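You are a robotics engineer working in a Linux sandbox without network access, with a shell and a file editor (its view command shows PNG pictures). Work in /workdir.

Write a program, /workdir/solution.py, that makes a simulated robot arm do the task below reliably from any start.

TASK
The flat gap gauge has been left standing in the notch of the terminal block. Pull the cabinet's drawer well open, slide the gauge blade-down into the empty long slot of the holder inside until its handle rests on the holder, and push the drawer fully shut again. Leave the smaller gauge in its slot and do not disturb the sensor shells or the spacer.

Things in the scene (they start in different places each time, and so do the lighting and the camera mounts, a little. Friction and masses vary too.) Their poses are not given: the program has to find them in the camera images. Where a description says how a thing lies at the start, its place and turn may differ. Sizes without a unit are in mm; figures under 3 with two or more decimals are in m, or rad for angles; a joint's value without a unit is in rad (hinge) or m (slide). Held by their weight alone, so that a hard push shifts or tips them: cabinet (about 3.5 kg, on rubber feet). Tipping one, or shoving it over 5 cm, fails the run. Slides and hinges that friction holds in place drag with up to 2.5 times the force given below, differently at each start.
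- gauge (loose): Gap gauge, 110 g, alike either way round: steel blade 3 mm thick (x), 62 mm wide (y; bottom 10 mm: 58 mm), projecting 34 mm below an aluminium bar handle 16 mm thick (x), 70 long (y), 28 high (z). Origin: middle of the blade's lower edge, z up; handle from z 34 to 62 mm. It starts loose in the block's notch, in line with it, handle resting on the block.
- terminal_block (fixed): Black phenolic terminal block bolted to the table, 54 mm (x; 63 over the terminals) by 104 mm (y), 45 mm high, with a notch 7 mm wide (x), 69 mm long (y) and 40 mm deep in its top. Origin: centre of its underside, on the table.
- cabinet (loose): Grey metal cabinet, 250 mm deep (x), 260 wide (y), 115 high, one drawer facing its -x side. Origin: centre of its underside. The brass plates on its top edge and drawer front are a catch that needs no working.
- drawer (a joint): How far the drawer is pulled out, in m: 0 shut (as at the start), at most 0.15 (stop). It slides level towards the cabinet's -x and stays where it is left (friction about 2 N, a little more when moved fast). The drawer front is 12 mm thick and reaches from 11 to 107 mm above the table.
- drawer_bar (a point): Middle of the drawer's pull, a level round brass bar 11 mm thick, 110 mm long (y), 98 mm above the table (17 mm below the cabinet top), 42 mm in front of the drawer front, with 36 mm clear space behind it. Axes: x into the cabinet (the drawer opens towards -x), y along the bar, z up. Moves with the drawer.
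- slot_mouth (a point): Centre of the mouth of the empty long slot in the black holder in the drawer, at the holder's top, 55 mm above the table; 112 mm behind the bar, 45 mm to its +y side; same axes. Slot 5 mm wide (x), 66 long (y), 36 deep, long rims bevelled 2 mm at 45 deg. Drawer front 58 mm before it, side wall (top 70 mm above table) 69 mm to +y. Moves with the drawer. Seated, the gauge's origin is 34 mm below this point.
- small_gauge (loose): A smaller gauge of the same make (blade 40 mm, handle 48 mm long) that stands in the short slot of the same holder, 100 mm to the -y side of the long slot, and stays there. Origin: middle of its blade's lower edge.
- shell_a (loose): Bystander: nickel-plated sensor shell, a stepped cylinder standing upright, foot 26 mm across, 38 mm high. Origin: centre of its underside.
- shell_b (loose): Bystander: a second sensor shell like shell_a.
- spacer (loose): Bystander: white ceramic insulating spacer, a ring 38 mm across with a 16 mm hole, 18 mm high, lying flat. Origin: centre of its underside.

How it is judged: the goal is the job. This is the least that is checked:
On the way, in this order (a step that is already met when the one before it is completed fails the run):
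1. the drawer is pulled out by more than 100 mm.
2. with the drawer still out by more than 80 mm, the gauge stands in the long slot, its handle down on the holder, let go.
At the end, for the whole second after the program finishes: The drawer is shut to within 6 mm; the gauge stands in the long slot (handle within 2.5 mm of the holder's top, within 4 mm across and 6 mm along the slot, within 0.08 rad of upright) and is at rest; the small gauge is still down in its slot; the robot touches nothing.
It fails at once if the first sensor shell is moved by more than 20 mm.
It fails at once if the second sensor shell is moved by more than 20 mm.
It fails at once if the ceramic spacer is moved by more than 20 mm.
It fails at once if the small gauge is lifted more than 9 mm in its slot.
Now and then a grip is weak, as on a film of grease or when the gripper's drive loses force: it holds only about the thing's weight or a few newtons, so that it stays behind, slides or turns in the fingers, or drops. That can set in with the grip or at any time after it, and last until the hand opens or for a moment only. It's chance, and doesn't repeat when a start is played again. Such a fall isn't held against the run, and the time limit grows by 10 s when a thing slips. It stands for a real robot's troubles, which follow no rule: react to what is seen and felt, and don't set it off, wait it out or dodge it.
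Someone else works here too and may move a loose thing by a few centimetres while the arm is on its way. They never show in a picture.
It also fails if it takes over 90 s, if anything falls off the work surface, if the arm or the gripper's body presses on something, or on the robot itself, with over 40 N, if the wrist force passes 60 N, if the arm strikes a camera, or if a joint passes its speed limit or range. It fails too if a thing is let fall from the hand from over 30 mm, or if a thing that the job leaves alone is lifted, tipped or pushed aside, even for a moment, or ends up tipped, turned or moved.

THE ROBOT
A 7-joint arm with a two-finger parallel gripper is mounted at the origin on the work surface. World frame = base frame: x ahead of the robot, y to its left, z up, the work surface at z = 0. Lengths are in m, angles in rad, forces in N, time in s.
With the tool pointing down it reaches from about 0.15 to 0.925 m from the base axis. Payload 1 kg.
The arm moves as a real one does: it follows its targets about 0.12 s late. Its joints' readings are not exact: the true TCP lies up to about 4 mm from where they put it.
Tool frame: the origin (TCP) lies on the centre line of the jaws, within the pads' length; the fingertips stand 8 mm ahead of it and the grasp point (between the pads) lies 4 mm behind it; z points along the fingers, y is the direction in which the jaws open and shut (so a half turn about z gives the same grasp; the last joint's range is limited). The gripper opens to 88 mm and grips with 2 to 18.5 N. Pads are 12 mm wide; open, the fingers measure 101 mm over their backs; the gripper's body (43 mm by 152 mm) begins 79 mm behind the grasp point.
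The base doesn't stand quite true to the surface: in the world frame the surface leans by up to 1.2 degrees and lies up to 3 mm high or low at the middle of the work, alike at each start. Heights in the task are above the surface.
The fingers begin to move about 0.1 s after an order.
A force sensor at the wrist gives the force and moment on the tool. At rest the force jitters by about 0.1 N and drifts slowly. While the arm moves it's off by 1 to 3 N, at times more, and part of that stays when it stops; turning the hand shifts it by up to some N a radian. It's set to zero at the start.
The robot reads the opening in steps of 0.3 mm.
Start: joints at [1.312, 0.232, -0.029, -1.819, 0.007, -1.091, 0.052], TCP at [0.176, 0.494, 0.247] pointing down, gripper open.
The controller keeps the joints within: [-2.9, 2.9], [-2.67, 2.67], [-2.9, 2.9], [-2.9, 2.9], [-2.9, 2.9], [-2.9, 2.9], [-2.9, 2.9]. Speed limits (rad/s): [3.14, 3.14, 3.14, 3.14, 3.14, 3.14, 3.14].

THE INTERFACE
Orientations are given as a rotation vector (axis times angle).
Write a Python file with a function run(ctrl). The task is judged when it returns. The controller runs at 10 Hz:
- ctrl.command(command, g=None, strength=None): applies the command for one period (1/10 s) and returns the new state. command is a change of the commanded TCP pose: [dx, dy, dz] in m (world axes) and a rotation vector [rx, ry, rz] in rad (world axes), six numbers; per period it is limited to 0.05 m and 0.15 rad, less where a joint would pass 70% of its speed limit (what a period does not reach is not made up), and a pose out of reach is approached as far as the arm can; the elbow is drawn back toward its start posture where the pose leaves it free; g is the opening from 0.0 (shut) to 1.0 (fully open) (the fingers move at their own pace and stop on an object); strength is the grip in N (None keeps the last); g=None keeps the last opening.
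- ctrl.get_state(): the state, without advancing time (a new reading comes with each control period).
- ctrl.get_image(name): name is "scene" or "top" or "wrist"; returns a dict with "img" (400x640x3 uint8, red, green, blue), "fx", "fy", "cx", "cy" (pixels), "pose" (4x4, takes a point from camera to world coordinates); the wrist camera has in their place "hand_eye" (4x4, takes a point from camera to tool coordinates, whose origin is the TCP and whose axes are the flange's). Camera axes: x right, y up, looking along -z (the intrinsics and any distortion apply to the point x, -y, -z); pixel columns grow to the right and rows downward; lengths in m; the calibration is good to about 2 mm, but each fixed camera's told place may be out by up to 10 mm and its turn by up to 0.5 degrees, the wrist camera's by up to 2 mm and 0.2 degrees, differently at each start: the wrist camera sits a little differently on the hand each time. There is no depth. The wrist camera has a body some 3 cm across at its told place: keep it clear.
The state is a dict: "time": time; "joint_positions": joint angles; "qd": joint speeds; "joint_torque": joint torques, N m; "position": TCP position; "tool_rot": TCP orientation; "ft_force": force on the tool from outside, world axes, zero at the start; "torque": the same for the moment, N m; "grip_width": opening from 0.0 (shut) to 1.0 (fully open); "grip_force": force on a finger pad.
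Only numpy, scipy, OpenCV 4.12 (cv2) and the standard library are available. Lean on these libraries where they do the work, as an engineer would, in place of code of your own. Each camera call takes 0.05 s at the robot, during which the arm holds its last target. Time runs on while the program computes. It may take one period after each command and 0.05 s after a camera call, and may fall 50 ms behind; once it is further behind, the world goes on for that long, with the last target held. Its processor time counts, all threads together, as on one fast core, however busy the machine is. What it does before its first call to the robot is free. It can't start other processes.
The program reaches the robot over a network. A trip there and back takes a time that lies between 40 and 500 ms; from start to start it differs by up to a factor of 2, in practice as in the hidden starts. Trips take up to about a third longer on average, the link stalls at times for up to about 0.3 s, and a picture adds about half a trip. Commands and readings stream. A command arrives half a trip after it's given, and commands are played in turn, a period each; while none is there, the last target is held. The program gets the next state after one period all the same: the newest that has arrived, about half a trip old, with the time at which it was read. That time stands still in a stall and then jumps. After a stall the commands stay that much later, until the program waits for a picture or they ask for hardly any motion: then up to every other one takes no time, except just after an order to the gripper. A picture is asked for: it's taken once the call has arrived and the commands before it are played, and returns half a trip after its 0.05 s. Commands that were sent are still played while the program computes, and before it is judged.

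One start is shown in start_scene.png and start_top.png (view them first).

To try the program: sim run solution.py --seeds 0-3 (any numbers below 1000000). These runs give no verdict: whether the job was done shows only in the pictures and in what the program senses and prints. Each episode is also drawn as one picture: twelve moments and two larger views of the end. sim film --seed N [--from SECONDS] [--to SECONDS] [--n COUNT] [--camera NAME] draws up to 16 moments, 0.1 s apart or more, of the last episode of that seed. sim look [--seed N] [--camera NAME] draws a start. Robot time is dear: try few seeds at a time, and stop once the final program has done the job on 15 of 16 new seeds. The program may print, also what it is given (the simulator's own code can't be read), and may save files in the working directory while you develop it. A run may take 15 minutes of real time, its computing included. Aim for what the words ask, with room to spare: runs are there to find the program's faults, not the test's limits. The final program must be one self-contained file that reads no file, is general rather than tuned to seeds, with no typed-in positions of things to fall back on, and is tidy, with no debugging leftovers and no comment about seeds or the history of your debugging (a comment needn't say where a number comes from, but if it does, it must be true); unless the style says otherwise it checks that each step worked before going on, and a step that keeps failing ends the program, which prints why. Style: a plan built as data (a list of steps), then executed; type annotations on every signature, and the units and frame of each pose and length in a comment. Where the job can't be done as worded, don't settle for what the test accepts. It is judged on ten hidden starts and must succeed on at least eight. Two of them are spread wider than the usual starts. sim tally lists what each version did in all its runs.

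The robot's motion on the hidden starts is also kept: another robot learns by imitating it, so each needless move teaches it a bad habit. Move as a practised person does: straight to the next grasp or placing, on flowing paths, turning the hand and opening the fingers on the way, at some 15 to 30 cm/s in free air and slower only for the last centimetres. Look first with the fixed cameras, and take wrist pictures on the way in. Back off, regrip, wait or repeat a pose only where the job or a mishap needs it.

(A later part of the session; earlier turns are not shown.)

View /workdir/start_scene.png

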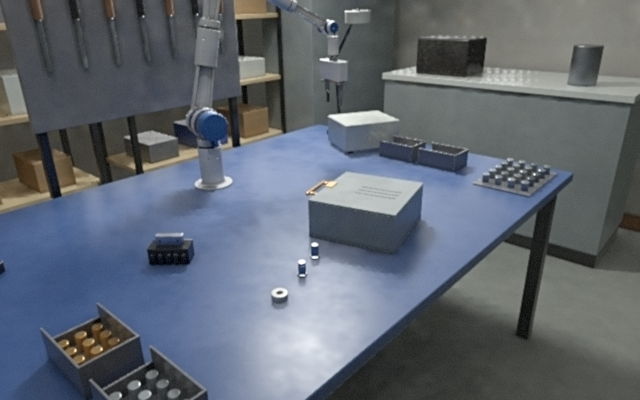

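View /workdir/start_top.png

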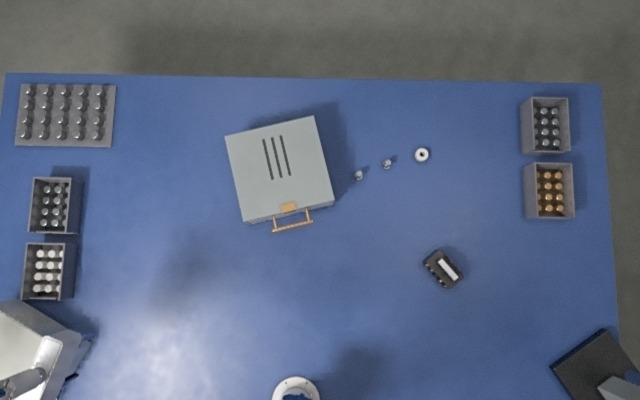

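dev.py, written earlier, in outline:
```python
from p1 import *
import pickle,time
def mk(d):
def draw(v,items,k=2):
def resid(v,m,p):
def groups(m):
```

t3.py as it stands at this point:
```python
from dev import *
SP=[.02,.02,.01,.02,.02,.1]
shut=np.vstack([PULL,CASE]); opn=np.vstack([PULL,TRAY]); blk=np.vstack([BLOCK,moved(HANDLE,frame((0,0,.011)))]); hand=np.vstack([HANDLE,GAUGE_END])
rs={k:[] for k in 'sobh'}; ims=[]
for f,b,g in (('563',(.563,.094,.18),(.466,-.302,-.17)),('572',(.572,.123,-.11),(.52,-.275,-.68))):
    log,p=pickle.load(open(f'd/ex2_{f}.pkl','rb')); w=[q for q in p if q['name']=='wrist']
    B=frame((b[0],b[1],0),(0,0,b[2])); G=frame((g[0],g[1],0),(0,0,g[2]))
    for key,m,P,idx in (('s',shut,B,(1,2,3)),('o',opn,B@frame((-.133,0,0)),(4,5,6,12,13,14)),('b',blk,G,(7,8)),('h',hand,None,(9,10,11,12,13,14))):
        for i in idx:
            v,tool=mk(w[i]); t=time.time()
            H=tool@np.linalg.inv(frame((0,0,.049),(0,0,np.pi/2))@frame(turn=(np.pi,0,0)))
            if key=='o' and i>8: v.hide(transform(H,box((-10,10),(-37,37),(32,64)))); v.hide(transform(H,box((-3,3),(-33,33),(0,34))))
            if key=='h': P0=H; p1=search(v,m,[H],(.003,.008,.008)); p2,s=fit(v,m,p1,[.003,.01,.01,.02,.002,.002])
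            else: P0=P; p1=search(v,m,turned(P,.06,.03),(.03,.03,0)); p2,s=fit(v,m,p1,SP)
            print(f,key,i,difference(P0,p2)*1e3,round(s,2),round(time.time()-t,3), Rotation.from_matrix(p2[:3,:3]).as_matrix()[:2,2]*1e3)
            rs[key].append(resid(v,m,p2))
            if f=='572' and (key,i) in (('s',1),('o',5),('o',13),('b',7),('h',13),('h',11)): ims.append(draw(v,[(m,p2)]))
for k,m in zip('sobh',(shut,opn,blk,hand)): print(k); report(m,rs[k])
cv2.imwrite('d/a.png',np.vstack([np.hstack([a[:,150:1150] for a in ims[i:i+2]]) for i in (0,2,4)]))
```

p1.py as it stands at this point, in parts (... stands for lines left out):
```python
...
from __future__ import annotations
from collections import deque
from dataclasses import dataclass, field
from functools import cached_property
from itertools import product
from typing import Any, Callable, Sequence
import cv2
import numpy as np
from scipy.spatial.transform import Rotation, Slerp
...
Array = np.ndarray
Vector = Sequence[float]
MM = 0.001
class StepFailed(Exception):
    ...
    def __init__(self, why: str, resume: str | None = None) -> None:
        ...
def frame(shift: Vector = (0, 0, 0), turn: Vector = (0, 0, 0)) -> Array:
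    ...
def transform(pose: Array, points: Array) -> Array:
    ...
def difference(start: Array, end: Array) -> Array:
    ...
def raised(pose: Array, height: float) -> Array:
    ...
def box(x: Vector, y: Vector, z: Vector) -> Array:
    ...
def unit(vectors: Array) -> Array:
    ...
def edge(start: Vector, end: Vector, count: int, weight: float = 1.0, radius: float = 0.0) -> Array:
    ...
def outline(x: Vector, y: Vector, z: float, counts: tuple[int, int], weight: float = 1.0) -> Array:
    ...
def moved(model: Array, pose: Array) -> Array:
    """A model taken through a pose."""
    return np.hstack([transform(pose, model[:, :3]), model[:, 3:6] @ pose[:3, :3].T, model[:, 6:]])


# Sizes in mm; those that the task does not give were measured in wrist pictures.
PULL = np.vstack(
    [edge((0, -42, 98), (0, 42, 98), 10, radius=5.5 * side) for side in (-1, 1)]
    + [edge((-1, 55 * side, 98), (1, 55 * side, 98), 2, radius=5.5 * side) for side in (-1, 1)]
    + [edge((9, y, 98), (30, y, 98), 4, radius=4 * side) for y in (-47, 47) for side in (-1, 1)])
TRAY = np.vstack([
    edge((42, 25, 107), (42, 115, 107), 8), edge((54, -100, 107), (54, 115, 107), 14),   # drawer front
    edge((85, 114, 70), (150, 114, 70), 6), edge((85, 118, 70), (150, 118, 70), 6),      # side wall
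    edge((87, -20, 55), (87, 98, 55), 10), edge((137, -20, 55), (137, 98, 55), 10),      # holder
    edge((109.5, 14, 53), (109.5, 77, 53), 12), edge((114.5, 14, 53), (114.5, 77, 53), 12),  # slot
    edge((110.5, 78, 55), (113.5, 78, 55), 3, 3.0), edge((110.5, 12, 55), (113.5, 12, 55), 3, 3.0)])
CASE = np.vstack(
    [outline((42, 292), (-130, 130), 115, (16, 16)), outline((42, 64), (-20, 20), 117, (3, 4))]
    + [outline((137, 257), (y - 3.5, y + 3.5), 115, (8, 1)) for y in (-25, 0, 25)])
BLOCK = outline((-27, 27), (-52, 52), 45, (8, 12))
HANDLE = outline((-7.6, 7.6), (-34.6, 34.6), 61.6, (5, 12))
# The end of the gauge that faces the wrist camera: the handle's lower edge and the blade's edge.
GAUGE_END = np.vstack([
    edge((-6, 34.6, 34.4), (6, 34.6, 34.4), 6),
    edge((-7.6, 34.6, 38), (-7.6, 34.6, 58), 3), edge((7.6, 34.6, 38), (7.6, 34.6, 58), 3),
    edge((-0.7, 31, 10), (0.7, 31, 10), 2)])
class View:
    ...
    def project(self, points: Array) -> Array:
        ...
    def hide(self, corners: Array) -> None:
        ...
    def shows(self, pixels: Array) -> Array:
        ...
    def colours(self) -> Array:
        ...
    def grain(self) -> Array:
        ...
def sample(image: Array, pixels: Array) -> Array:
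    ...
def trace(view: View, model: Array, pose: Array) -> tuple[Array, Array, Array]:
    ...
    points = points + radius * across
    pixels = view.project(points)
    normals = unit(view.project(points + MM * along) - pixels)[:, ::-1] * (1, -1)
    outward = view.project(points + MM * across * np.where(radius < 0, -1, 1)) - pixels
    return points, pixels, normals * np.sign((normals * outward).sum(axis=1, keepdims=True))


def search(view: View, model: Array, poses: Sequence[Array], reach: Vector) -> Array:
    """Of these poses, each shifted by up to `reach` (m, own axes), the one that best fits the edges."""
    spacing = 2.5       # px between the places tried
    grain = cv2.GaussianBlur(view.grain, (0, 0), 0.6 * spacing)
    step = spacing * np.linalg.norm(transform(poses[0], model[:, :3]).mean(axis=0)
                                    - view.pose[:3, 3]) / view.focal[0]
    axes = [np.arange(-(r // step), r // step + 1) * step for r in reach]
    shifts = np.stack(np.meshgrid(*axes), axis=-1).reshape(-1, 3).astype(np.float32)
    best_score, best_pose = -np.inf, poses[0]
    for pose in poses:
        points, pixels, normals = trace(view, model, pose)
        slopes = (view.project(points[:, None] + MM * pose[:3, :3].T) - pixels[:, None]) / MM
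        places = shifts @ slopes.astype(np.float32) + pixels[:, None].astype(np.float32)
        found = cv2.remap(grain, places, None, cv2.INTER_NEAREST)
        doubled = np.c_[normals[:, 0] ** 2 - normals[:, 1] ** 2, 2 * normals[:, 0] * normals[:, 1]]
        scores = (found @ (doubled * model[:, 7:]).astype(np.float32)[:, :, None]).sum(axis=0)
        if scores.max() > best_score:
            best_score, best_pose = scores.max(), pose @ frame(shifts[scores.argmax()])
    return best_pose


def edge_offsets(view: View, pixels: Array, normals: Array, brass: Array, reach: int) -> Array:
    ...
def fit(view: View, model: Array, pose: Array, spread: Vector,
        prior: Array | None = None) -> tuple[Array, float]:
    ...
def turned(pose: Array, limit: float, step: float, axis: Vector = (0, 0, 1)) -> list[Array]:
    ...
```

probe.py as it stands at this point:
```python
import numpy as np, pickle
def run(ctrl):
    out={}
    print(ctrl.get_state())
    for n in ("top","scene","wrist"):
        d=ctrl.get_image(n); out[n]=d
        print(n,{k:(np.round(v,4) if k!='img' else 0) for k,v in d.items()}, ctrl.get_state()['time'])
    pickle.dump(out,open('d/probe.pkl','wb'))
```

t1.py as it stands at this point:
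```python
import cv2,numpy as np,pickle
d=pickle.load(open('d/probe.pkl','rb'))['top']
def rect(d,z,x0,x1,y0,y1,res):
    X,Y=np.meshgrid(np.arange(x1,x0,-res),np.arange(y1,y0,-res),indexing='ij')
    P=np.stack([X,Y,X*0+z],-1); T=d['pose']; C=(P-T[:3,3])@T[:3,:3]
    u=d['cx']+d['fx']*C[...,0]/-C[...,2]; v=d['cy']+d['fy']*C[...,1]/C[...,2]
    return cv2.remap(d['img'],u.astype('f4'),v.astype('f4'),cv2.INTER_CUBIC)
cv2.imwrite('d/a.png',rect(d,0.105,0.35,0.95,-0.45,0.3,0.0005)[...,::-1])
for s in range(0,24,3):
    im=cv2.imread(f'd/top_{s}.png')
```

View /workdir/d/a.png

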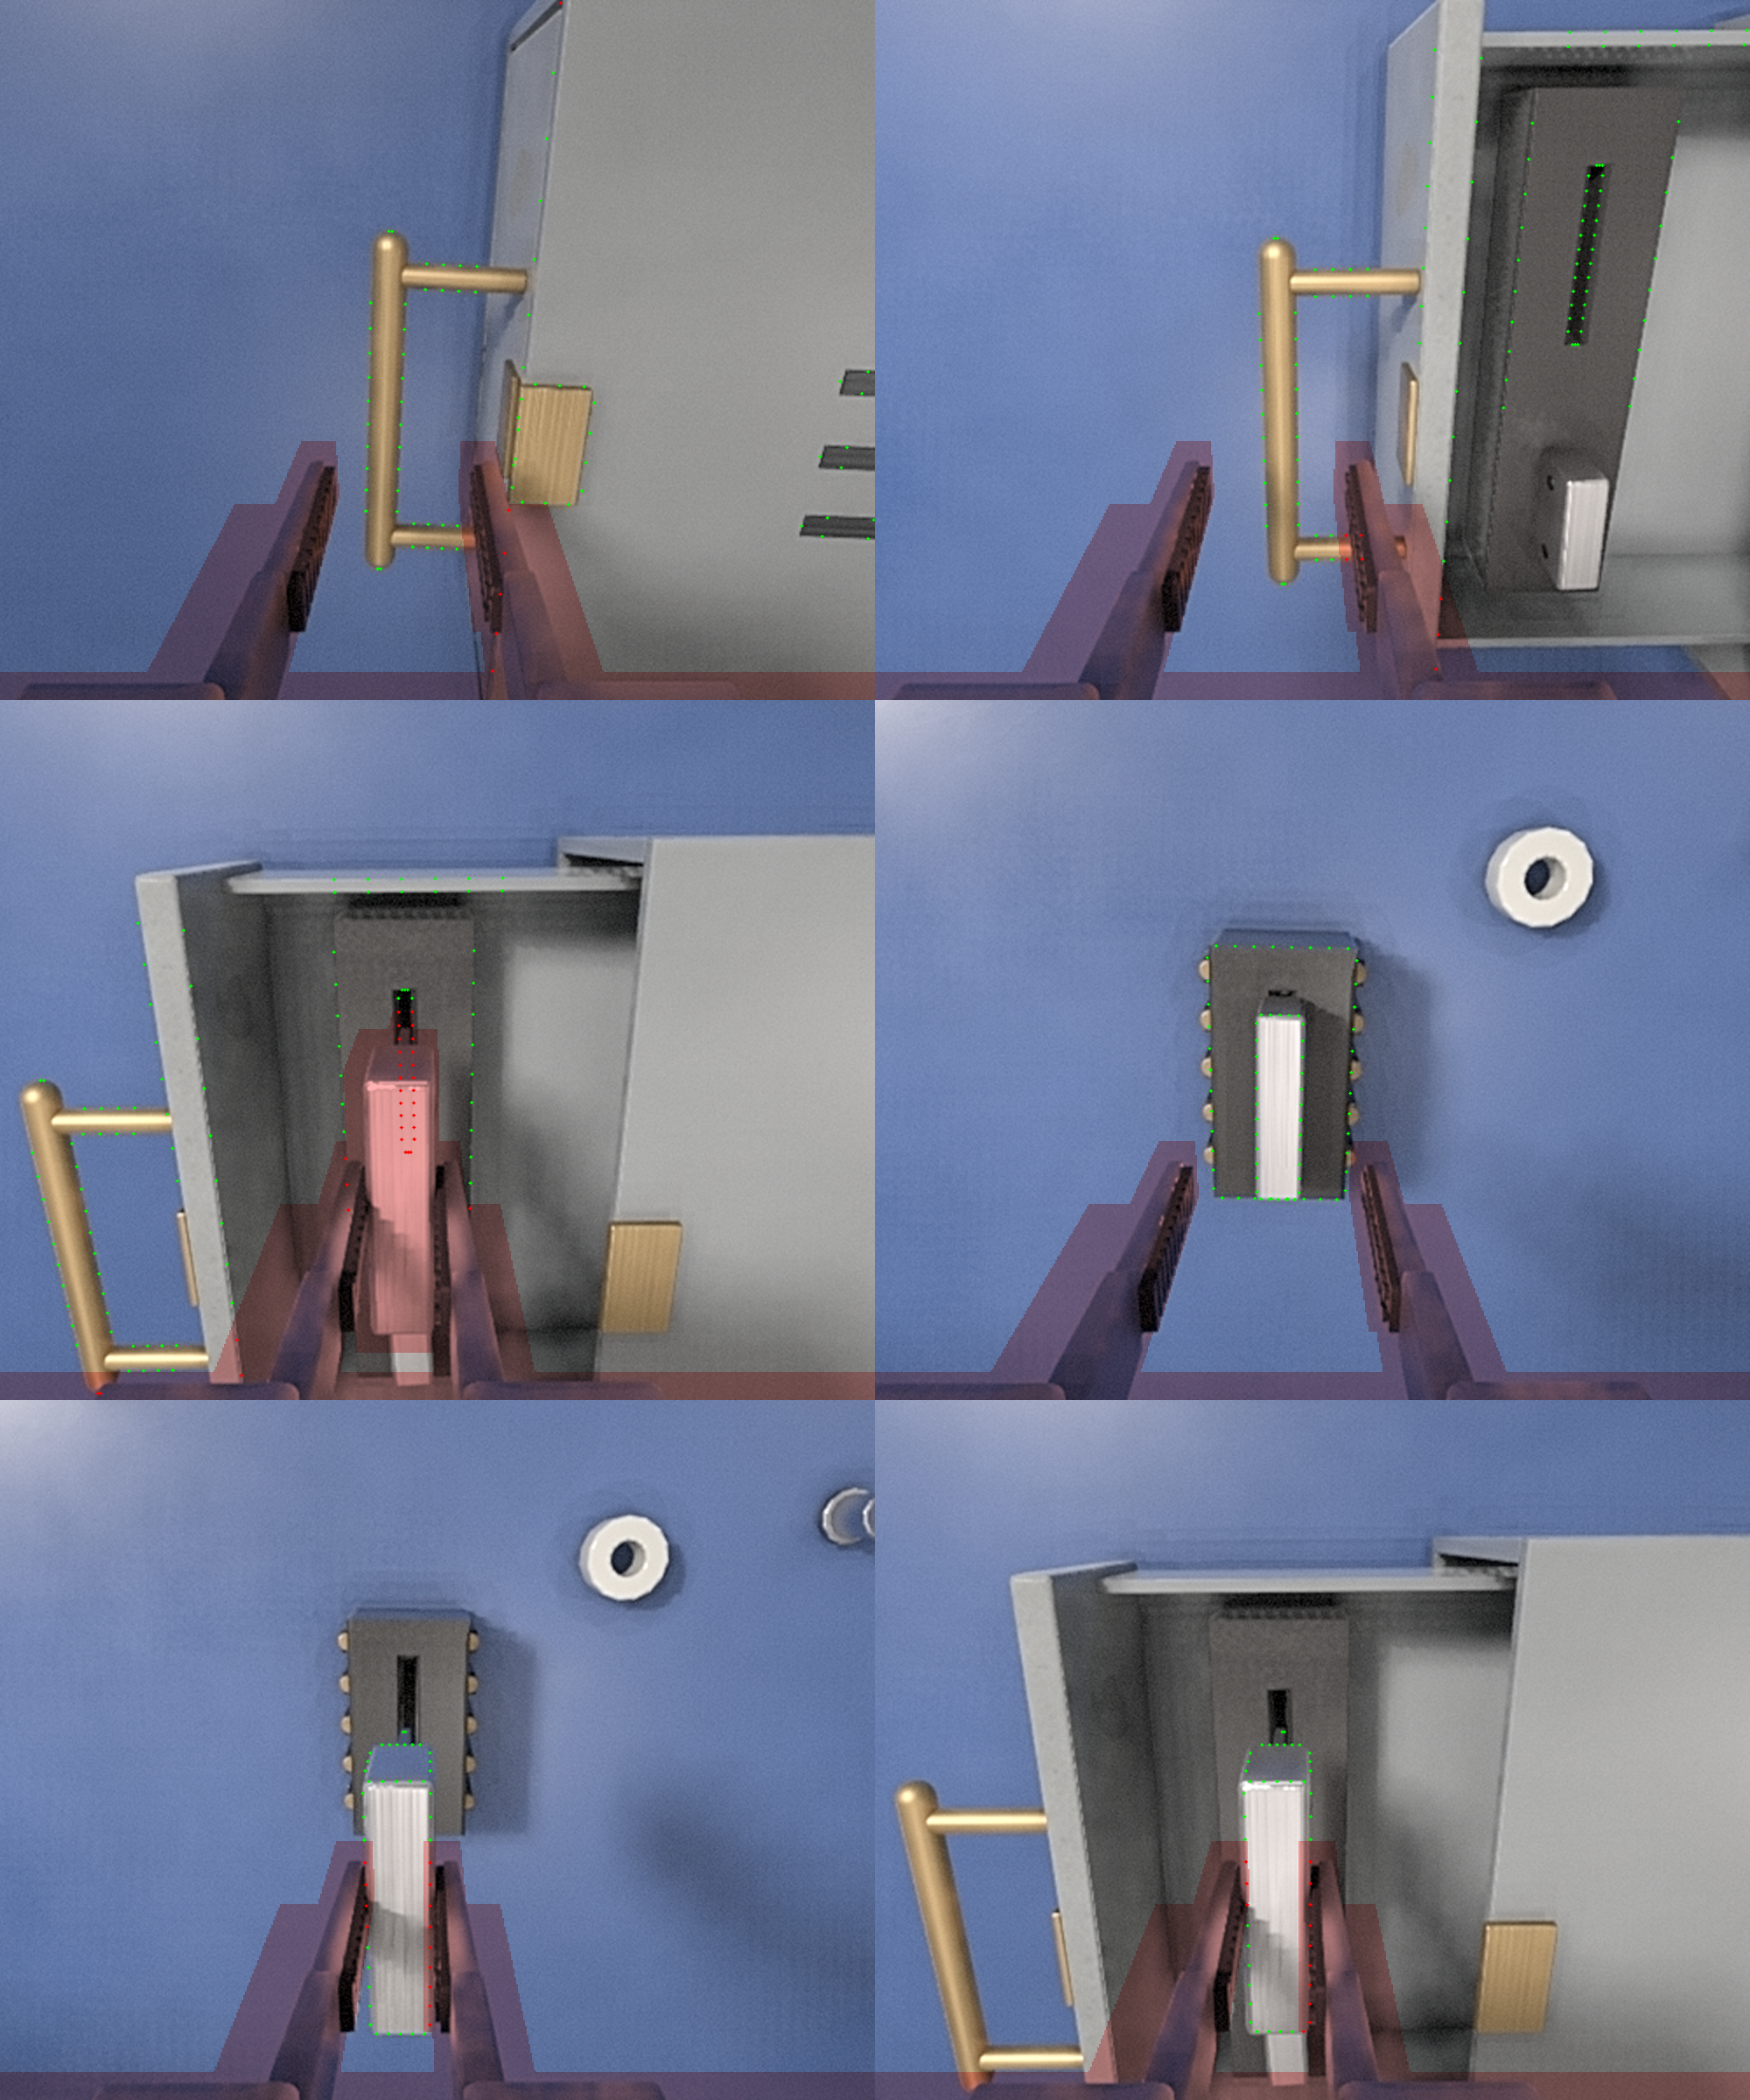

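```bash
cd /workdir; sed -i 's/edge((-0.7, 31, 10), (0.7, 31, 10), 2)/edge((-0.7, 29, 0), (0.7, 29, 0), 2)/' p1.py; cat > t4.py <<'E'
from dev import *
from scipy.optimize import least_squares
SP=[.02,.02,.01,.02,.02,.1]
D=np.vstack([PULL,TRAY]); data=[]
for f,b in (('563',(.563,.094,.18)),('572',(.572,.123,-.11))):
    log,p=pickle.load(open(f'd/ex2_{f}.pkl','rb')); w=[q for q in p if q['name']=='wrist']
    B=frame((b[0],b[1],0),(0,0,b[2]))
    for i in (1,2,4,5,6,12,13,14):
        v,tool=mk(w[i]); o=0 if i<3 else .133
        H=tool@np.linalg.inv(frame((0,0,.049),(0,0,np.pi/2))@frame(turn=(np.pi,0,0)))
        if i>8: v.hide(transform(H,box((-10,10),(-37,37),(32,64)))); v.hide(transform(H,box((-3,3),(-33,33),(0,34))))
        m=D if o else np.vstack([PULL,CASE])
        P,s=fit(v,m,search(v,m,turned(B@frame((-o,0,0)),.06,.03),(.01,.01,0)),SP)
        C=search(v,CASE,[P@frame((o,0,0))],(.005,0,0)); C,s=fit(v,CASE,C,[.01,.001,.001,.002,.002,.002])
        e=[]
        for mm,pp in ((D if o else PULL,P),(CASE,C)):
            pts,px,n=trace(v,mm,pp); off=edge_offsets(v,px,n,mm[:,6]!=0,3); ok=v.shows(px)&np.isfinite(off)
            e.append((transform(np.linalg.inv(pp),pts[ok]),(px+off[:,None]*n)[ok],n[ok]))
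        data.append((v,P,o,e))
def res(x,free):
    fs,k1,cx,cy=x[:4]*free; out=[]
    for j,(v,P,o,e) in enumerate(data):
        q=x[4+7*j:11+7*j]; T=P@frame(q[:3],q[3:6])
        for (pts,obs,n),TT in zip(e,(T,T@frame((o+q[6]*(o>0),0,0)))):
            u=(v.project(transform(TT,pts))-v.centre)/v.focal; u=u*(1+k1*(u**2).sum(1,keepdims=True))
            out.append(((u*v.focal*(1+fs)+v.centre+(cx,cy)-obs)*n).sum(1))
    return np.concatenate(out)
for free in ([0,0,0,0],[0,1,0,0],[1,1,0,0]):
    r=least_squares(res,np.zeros(4+7*len(data)),args=(np.array(free),),loss='soft_l1',f_scale=.4,x_scale=.01,max_nfev=25)
    print(free,r.cost,r.x[:4]*100)
    for j,(v,P,o,e) in enumerate(data):
        q=r.x[4+7*j:11+7*j]; T=P@frame(q[:3],q[3:6]); print('  ',transform(T,np.array([.112,.045,.055]))*1e3,T[:2,2]*1e3,round(np.arctan2(T[1,0],T[0,0]),4),round((o+q[6])*1e3,1))
E
python3 t4.py
```

```text
[0, 0, 0, 0] 269.5296150628083 [ 0.71 -2.75  1.66  3.26]
   [665.99 157.63  54.53] [-23.43   7.21] 0.1845 -12.2
   [666.02 155.99  54.85] [-11.49   2.05] 0.1673 5.2
   [536.32 133.23  55.25] [ -4.81 -17.43] 0.1821 273.3
   [535.64 133.28  56.17] [  5.05 -10.22] 0.1815 131.6
   [534.8  135.37  56.83] [  7.18 -12.12] 0.1794 130.8
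   [534.49 134.69  56.56] [  6.05 -10.18] 0.1787 131.1
   [534.4  134.6   56.41] [ 6.43 -8.34] 0.1779 131.0
   [534.24 134.12  55.16] [13.42  4.79] 0.181 130.1
   [688.07 155.29  53.68] [-6.37 12.58] -0.0988 8.4
   [688.12 154.13  54.39] [-6.33  0.06] -0.1102 70.6
   [554.61 167.97  54.87] [ -3.75 -12.31] -0.0999 130.9
   [553.78 168.44  55.75] [  4.66 -12.14] -0.0993 129.3
   [553.04 169.69  55.73] [ 3.66 -2.08] -0.0994 133.5
   [553.   169.5   55.85] [ 3.6  -0.18] -0.0994 133.4
   [553.56 169.57  56.32] [ 4.89 -3.4 ] -0.0998 132.4
   [553.37 169.29  55.43] [17.41 -0.83] -0.1009 133.3
[0, 1, 0, 0] 268.09049035063947 [-0.46  0.44 -0.16 -4.27]
   [665.98 157.48  54.13] [-22.     8.26] 0.184 71.0
   [665.89 155.88  54.36] [-8.31  2.5 ] 0.1671 -44.0
   [536.31 133.13  54.98] [ -3.68 -16.47] 0.1817 96.6
   [535.68 133.12  55.88] [ 5.27 -9.1 ] 0.1808 131.1
   [534.78 135.35  56.58] [  8.25 -13.88] 0.1795 130.8
   [534.47 134.68  56.33] [  7.04 -11.6 ] 0.1787 131.1
   [534.38 134.59  56.13] [  7.5  -10.16] 0.178 131.0
   [534.23 134.11  54.89] [12.73  2.68] 0.1813 130.1
   [687.98 155.24  53.4 ] [-4.61 12.12] -0.099 -130.6
   [687.95 154.06  53.89] [-2.98 -0.37] -0.1103 0.6
   [554.56 167.87  54.6 ] [ -2.42 -11.39] -0.1002 127.1
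   [553.79 168.28  55.43] [  5.29 -11.12] -0.0999 128.9
   [553.03 169.68  55.47] [ 4.22 -4.12] -0.0995 133.5
   [552.99 169.48  55.6 ] [ 4.14 -1.76] -0.0995 133.5
   [553.54 169.55  56.03] [ 5.01 -5.31] -0.0995 132.4
   [553.37 169.27  55.14] [16.07 -2.31] -0.1007 133.4
[1, 1, 0, 0] 267.99818871328523 [0.25 0.45 2.54 6.62]
   [666.01 157.36  53.68] [-21.85   7.76] 0.184 31.3
   [665.91 155.8   54.04] [-8.2   1.85] 0.1671 -98.4
   [536.32 132.99  54.56] [ -3.  -16.5] 0.1815 45.3
   [535.69 132.97  55.36] [ 5.85 -9.36] 0.1807 131.2
   [534.81 135.19  56.04] [  8.05 -14.08] 0.1796 130.8
   [534.51 134.5   55.75] [  6.77 -11.76] 0.1789 131.2
   [534.41 134.44  55.64] [  7.31 -10.32] 0.1782 131.0
   [534.26 133.98  54.47] [12.51  2.42] 0.1815 130.1
   [687.98 155.11  52.94] [-4.62 11.66] -0.099 -14.9
   [687.95 153.98  53.57] [-3.06 -1.04] -0.1104 -34.6
   [554.53 167.74  54.18] [ -1.78 -11.66] -0.1004 293.3
   [553.76 168.13  54.92] [  5.76 -11.52] -0.1001 128.9
   [553.01 169.5   54.92] [ 3.94 -4.21] -0.0993 133.6
   [552.96 169.3   55.02] [ 3.87 -1.89] -0.0993 133.5
   [553.52 169.4   55.54] [ 4.77 -5.54] -0.0994 132.5
   [553.35 169.13  54.71] [15.68 -2.31] -0.1005 133.4
```

```bash
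cd /workdir; wait; python3 - <<'E'
s=open('p1.py').read()
s=s.replace('''def search(view: View, model: Array, poses: Sequence[Array], reach: Vector) -> Array:
    """Of these poses, each shifted by up to `reach` (m, own axes), the one that best fits the edges."""
    spacing = 2.5       # px between the places tried
''','''def search(view: View, model: Array, poses: Sequence[Array], reach: Vector, spacing: float = 2.0) -> Array:
    """The pose that best fits the picture's edges.

    Each of `poses` is tried shifted by up to `reach` (m, own axes), in steps of `spacing` (px).
    """
''')
s=s.replace("edge((42, 25, 107), (42, 115, 107), 8), edge((54, -100, 107), (54, 115, 107), 14), ","edge((42.6, 25, 107), (42.6, 115, 107), 8), edge((53.7, -100, 107), (53.7, 115, 107), 14), ")
s=s.replace("edge((87, -20, 55), (87, 98, 55), 10), edge((137, -20, 55), (137, 98, 55), 10), ","edge((87.3, -20, 55), (87.3, 98, 55), 10), edge((136.7, -20, 55), (136.7, 98, 55), 10), ")
s=s.replace("outline((42, 64), (-20, 20), 117, (3, 4))","outline((41.6, 63.3), (-20, 20), 117, (3, 4))")
s+='''

def locate(view: View, model: Array, guess: Array, reach: float, turn: float) -> tuple[Array, float]:
    """Find a thing that stands level within `reach` (m) and `turn` (rad) of a guess, as `fit` does."""
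    rough = search(view, model, turned(guess, turn, 0.05), (reach, reach, 0), spacing=5)
    near = search(view, model, turned(rough, 0.04, 0.02), (0.006, 0.006, 0))
    level = frame(near[:3, 3], (0, 0, np.arctan2(near[1, 0], near[0, 0])))
    return fit(view, model, near, (0.02, 0.02, 0.005, 0.005, 0.005, 0.1), level)


def plan_view(view: View, height: float, corner: Vector, size: Vector, cell: float) -> Array:
    """The picture laid flat at a height (m): rows along world x, columns along y, from `corner` (m)."""
    x, y = (start + np.arange(0, length, cell) for start, length in zip(corner, size))
    points = np.stack(np.broadcast_arrays(x[:, None], y, height), axis=-1)
    return sample(view.image, view.project(points)).astype(np.float32)


def match_pattern(feature: Array, pattern: Sequence[Vector], corner: Vector, cell: float,
                  headings: Array) -> Array:
    """The pose on the table at which a plan view's feature looks most like a pattern.

    The pattern is a list of rectangles: x from, x to, y from, y to (mm, own frame), value.
    """
    half = round(0.072 / cell)
    x, y = np.mgrid[-half:half + 1, -half:half + 1] * cell / MM
    best_score, best_pose = -np.inf, np.eye(4)
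    for heading in headings:
        u, v = np.cos(heading) * x + np.sin(heading) * y, np.cos(heading) * y - np.sin(heading) * x
        template = sum(value * np.clip(np.minimum.reduce([u - u0, u1 - u, v - v0, v1 - v]) * MM / cell + 0.5, 0, 1)
                       for u0, u1, v0, v1, value in pattern).astype(np.float32)
        _, score, _, (column, row) = cv2.minMaxLoc(cv2.matchTemplate(feature, template, cv2.TM_CCOEFF_NORMED))
        if score > best_score:
            place = np.add(corner, np.add((row, column), half) * cell)
            best_score, best_pose = score, frame((*place, 0), (0, 0, heading))
    return best_pose


BRASS_PATTERN = [(-5.5, 5.5, -58, 58, 1), (5.5, 40, 43, 51, 0.7), (5.5, 40, -51, -43, 0.7), (42, 66, -21, 21, 0.7)]
BLOCK_PATTERN = [(-31, 31, -54, 54, -1), (-10, 10, -34, 34, 0.5)]
SHUT_CABINET = np.vstack([PULL, CASE])
IN_NOTCH = frame((0, 0, 0.011))                 # the gauge at rest in the block's frame
LOADED_BLOCK = np.vstack([BLOCK, moved(HANDLE, IN_NOTCH)])


def survey_table(view: View) -> tuple[tuple[Array, float], tuple[Array, float]]:
    """The drawer and the block in the top camera's picture, each as `fit` gives it."""
    corner, size, cell = (0.1, -0.7), (0.9, 1.4), 0.005     # m, world: what the arm can reach ahead
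    red, _, blue = cv2.split(plan_view(view, 0.105, corner, size, cell))
    brass = np.clip(red - blue, 0, 60) + 0.02 * red
    drawer = match_pattern(brass, BRASS_PATTERN, corner, cell, np.arange(-1.5, 1.55, 0.1))
    red, _, blue = cv2.split(plan_view(view, 0.04, corner, size, cell))
    table = np.clip(blue - red, 0, 40) / 40 + np.minimum(blue, 130) / 130 + 0.0002 * red
    block = match_pattern(table, BLOCK_PATTERN, corner, cell, np.arange(-1.5, 1.6, 0.15))
    return locate(view, SHUT_CABINET, drawer, 0.016, 0.1), locate(view, LOADED_BLOCK, block, 0.016, 0.15)
'''
open('p1.py','w').write(s)
E
cat > t5.py <<'E'
from dev import *
import glob
P=pickle.load(open('d/probe.pkl','rb'))['top']; P['s']={'position':[0,0,0],'tool_rot':[0,0,0]}
ims=[]
for s in range(100):
    im=cv2.imread(f'd/top_{s}.png')
    if im is None: continue
    P['img']=im[...,::-1].copy(); v,_=mk(P); t=time.time()
    (d,a),(b,c)=survey_table(v); y=lambda T:np.r_[T[:2,3],np.arctan2(T[1,0],T[0,0])]
    print(s,y(d),round(a,2),y(b),round(c,2),round(time.time()-t,2))
    o=draw(v,[(LOADED_BLOCK,b)],4); u=(v.project(b[:3,3]+(0,0,.045))*4).astype(int); ims.append(cv2.getRectSubPix(o.copy(),(180,180),tuple(map(float,u))))
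while len(ims)%10: ims.append(ims[0]*0)
cv2.imwrite('d/a.png',np.vstack([np.hstack(ims[i:i+10]) for i in range(0,len(ims),10)]))
E
sleep 60; ls d/top_*|wc -l; python3 t5.py
```

View /workdir/d/a.png

```text
100
0 [ 0.58  0.12 -0.1 ] 0.94 [ 0.52 -0.27 -0.68] 0.89 0.15
1 [0.5  0.15 0.38] 0.89 [ 0.58 -0.32  0.49] 0.77 0.1
2 [ 0.61  0.07 -0.08] 0.87 [ 0.52 -0.28 -0.45] 0.89 0.1
3 [0.59 0.06 0.16] 0.83 [ 0.48 -0.32 -0.2 ] 0.88 0.1
4 [ 0.62  0.08 -0.09] 0.89 [ 0.64 -0.3   0.16] 0.88 0.1
5 [0.58 0.1  0.04] 0.94 [ 0.4  -0.26 -0.22] 0.92 0.1
6 [0.55 0.22 0.07] 0.99 [ 0.51 -0.32  0.78] 0.88 0.1
7 [ 0.51  0.26 -0.03] 0.86 [ 0.58 -0.39 -0.47] 0.99 0.11
8 [0.51 0.28 0.26] 0.94 [ 0.45 -0.22  0.08] 0.81 0.11
9 [0.53 0.19 0.3 ] 0.88 [ 0.53 -0.37 -0.88] 0.93 0.11
10 [ 0.59  0.1  -0.06] 0.89 [ 0.46 -0.29 -0.71] 0.91 0.1
11 [ 0.52  0.24 -0.08] 0.86 [ 0.54 -0.37  0.02] 0.91 0.11
12 [ 0.49  0.32 -0.03] 0.84 [ 0.46 -0.32  0.02] 0.66 0.11
13 [0.61 0.16 0.03] 0.88 [ 0.62 -0.27  0.01] 0.92 0.11
14 [0.57 0.01 0.3 ] 0.85 [ 0.48 -0.21 -0.75] 0.89 0.13
15 [ 0.57  0.11 -0.1 ] 0.84 [ 0.44 -0.27  0.03] 0.77 0.13
16 [0.56 0.07 0.09] 0.88 [ 0.55 -0.16  0.61] 0.85 0.14
17 [0.54 0.18 0.06] 0.93 [ 0.47 -0.33  0.22] 0.84 0.12
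18 [ 0.56  0.15 -0.09] 0.89 [ 0.61 -0.39  0.39] 0.84 0.13
19 [ 0.51  0.3  -0.08] 0.88 [ 0.49 -0.18 -0.04] 0.93 0.09
20 [0.53 0.19 0.15] 0.95 [ 0.59 -0.23  0.06] 0.91 0.11
21 [ 0.53  0.22 -0.05] 0.87 [ 0.56 -0.28 -0.06] 0.92 0.11
22 [ 0.51 -0.01  0.22] 0.85 [ 0.55 -0.25 -0.45] 0.95 0.12
23 [ 0.55  0.28 -0.07] 0.87 [ 0.48 -0.37 -0.41] 0.95 0.13
24 [0.53 0.01 0.12] 0.85 [ 0.49 -0.21 -0.34] 0.92 0.13
25 [0.55 0.08 0.11] 0.87 [ 0.56 -0.44  0.09] 0.97 0.15
26 [0.55 0.1  0.23] 0.89 [ 0.56 -0.25  0.11] 0.88 0.12
27 [0.62 0.14 0.03] 0.85 [ 0.41 -0.25 -0.69] 0.95 0.12
28 [ 0.51  0.24 -0.1 ] 0.87 [ 0.46 -0.35  0.16] 0.88 0.12
29 [0.56 0.02 0.04] 0.85 [ 0.47 -0.24  0.12] 0.89 0.09
30 [0.5  0.23 0.21] 0.9 [ 0.45 -0.34 -0.24] 0.95 0.11
31 [ 0.6  -0.02  0.1 ] 0.89 [ 0.44 -0.3   0.53] 0.82 0.1
32 [0.59 0.1  0.08] 0.94 [ 0.61 -0.28  0.48] 0.86 0.13
33 [ 0.58  0.06 -0.  ] 0.97 [ 0.54 -0.25 -0.17] 0.81 0.12
34 [0.51 0.15 0.2 ] 0.84 [ 0.46 -0.25  0.13] 0.93 0.13
35 [ 0.6  -0.01  0.38] 0.97 [ 0.45 -0.21 -0.12] 0.88 0.12
36 [0.53 0.06 0.08] 0.85 [ 0.37 -0.22  0.21] 0.97 0.13
37 [ 0.55 -0.    0.26] 0.95 [ 0.41 -0.4   0.19] 0.74 0.12
38 [0.56 0.12 0.19] 0.85 [ 0.42 -0.29 -0.28] 0.78 0.14
39 [0.51 0.21 0.05] 0.85 [ 0.45 -0.25  0.49] 0.88 0.13
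40 [ 0.54  0.12 -0.07] 0.88 [ 0.47 -0.34 -0.79] 0.92 0.13
41 [0.62 0.18 0.3 ] 0.85 [ 0.62 -0.38  0.43] 0.86 0.13
42 [0.55 0.11 0.21] 0.85 [ 0.44 -0.28  0.15] 0.8 0.12
43 [0.59 0.05 0.3 ] 0.96 [ 0.49 -0.28  0.15] 0.8 0.12
44 [0.55 0.12 0.4 ] 0.85 [ 0.46 -0.16  0.18] 0.89 0.1
45 [0.62 0.02 0.3 ] 0.94 [ 0.61 -0.31  0.06] 0.86 0.1
46 [ 0.64 -0.01  0.21] 0.87 [ 0.54 -0.21 -0.22] 0.89 0.1
47 [ 0.51  0.21 -0.03] 0.85 [ 0.62 -0.22  0.88] 0.86 0.08
48 [0.53 0.07 0.21] 0.85 [ 0.49 -0.25 -0.12] 0.93 0.09
49 [0.52 0.21 0.22] 0.8 [ 0.58 -0.35  0.53] 0.89 0.09
50 [0.56 0.16 0.38] 0.95 [ 0.55 -0.27 -0.4 ] 0.99 0.09
51 [ 0.59  0.06 -0.02] 0.9 [ 0.57 -0.4   0.45] 0.88 0.09
52 [ 0.58  0.11 -0.1 ] 0.86 [ 0.44 -0.18  0.08] 0.92 0.12
53 [0.51 0.03 0.38] 0.9 [ 0.64 -0.35 -0.07] 0.93 0.11
54 [0.52 0.1  0.19] 0.92 [ 0.48 -0.33  0.08] 0.77 0.13
55 [ 0.56  0.19 -0.  ] 0.84 [ 0.44 -0.26 -0.08] 0.92 0.13
56 [0.55 0.13 0.28] 0.9 [ 0.6  -0.35  0.15] 0.89 0.13
57 [0.55 0.22 0.07] 0.87 [ 0.42 -0.29  0.1 ] 0.84 0.12
58 [ 0.48  0.17 -0.02] 0.88 [ 0.61 -0.17  0.06] 0.73 0.12
59 [0.6  0.12 0.05] 0.84 [ 0.42 -0.1   0.12] 0.82 0.08
60 [0.53 0.04 0.37] 0.9 [ 0.44 -0.37 -0.63] 0.93 0.09
61 [0.51 0.16 0.24] 0.85 [ 0.42 -0.24 -0.16] 0.88 0.08
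62 [0.6  0.14 0.04] 0.88 [ 0.58 -0.41 -0.95] 0.89 0.08
63 [0.61 0.18 0.16] 0.82 [ 0.55 -0.23 -0.24] 0.95 0.12
64 [0.57 0.16 0.07] 0.92 [ 0.58 -0.38 -0.05] 0.97 0.12
65 [ 0.5   0.04 -0.02] 0.85 [ 0.54 -0.24 -0.27] 0.97 0.07
66 [0.64 0.04 0.2 ] 0.87 [ 0.59 -0.23  0.11] 0.86 0.12
67 [0.49 0.07 0.03] 0.95 [ 0.5  -0.18 -0.32] 0.89 0.12
68 [0.54 0.13 0.23] 0.88 [ 0.58 -0.43  0.31] 0.93 0.13
69 [0.62 0.01 0.25] 0.86 [ 0.47 -0.26  0.25] 0.89 0.12
70 [0.58 0.21 0.37] 0.88 [ 0.46 -0.21 -0.28] 0.97 0.13
71 [0.57 0.15 0.22] 0.84 [ 0.44 -0.3  -0.04] 0.8 0.13
72 [ 0.49  0.08 -0.07] 0.89 [ 0.36 -0.36 -0.38] 0.89 0.12
73 [0.53 0.03 0.38] 0.85 [ 0.66 -0.21  0.09] 0.96 0.13
74 [0.56 0.2  0.21] 0.8 [ 0.56 -0.14  1.03] 0.84 0.13
75 [0.58 0.   0.26] 0.85 [ 0.61 -0.37  0.78] 0.85 0.11
76 [0.54 0.21 0.25] 0.94 [ 0.5  -0.19 -0.4 ] 0.85 0.1
77 [0.61 0.17 0.04] 0.9 [ 0.56 -0.32  0.31] 0.77 0.1
78 [0.52 0.11 0.31] 0.87 [ 0.61 -0.21 -0.43] 0.88 0.08
79 [ 0.56  0.14 -0.11] 0.86 [ 0.53 -0.18  0.4 ] 0.84 0.09
80 [ 0.57 -0.03  0.17] 0.87 [ 0.59 -0.38 -0.47] 0.92 0.1
81 [ 0.57 -0.02  0.22] 0.88 [ 0.45 -0.41  0.02] 0.89 0.09
82 [0.59 0.18 0.37] 0.79 [ 0.52 -0.32 -0.51] 0.89 0.08
83 [0.55 0.01 0.07] 0.94 [ 0.6  -0.39 -0.35] 0.96 0.1
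84 [0.64 0.1  0.32] 0.94 [ 0.48 -0.15  0.19] 0.93 0.09
85 [0.51 0.19 0.15] 0.85 [ 0.41 -0.29 -0.01] 0.77 0.07
86 [0.48 0.03 0.08] 0.92 [ 0.56 -0.42  0.02] 0.82 0.08
87 [0.52 0.09 0.14] 0.94 [ 0.62 -0.23 -0.34] 0.89 0.07
88 [0.54 0.18 0.23] 0.85 [ 0.45 -0.35 -0.16] 0.82 0.08
89 [ 0.53  0.17 -0.12] 0.95 [ 0.39 -0.23  0.73] 0.96 0.07
90 [0.57 0.08 0.12] 0.85 [ 0.52 -0.36  0.05] 0.95 0.08
91 [0.59 0.16 0.05] 0.95 [ 0.5  -0.23  0.59] 0.93 0.07
92 [0.53 0.22 0.07] 0.83 [ 0.42 -0.45 -0.92] 0.93 0.08
93 [0.62 0.05 0.09] 0.87 [ 0.54 -0.28  0.83] 0.84 0.09
94 [ 0.52  0.14 -0.12] 0.87 [ 0.47 -0.21  0.12] 0.95 0.08
95 [0.55 0.22 0.05] 0.95 [ 0.52 -0.31 -0.12] 0.93 0.13
96 [0.56 0.16 0.13] 0.89 [ 0.58 -0.35 -0.14] 0.97 0.13
97 [0.53 0.19 0.4 ] 0.95 [ 0.56 -0.14 -0.13] 0.86 0.13
98 [0.54 0.1  0.01] 0.87 [ 0.4  -0.4  -0.99] 0.97 0.13
99 [0.56 0.15 0.36] 0.88 [ 0.45 -0.24 -0.48] 0.84 0.13
```

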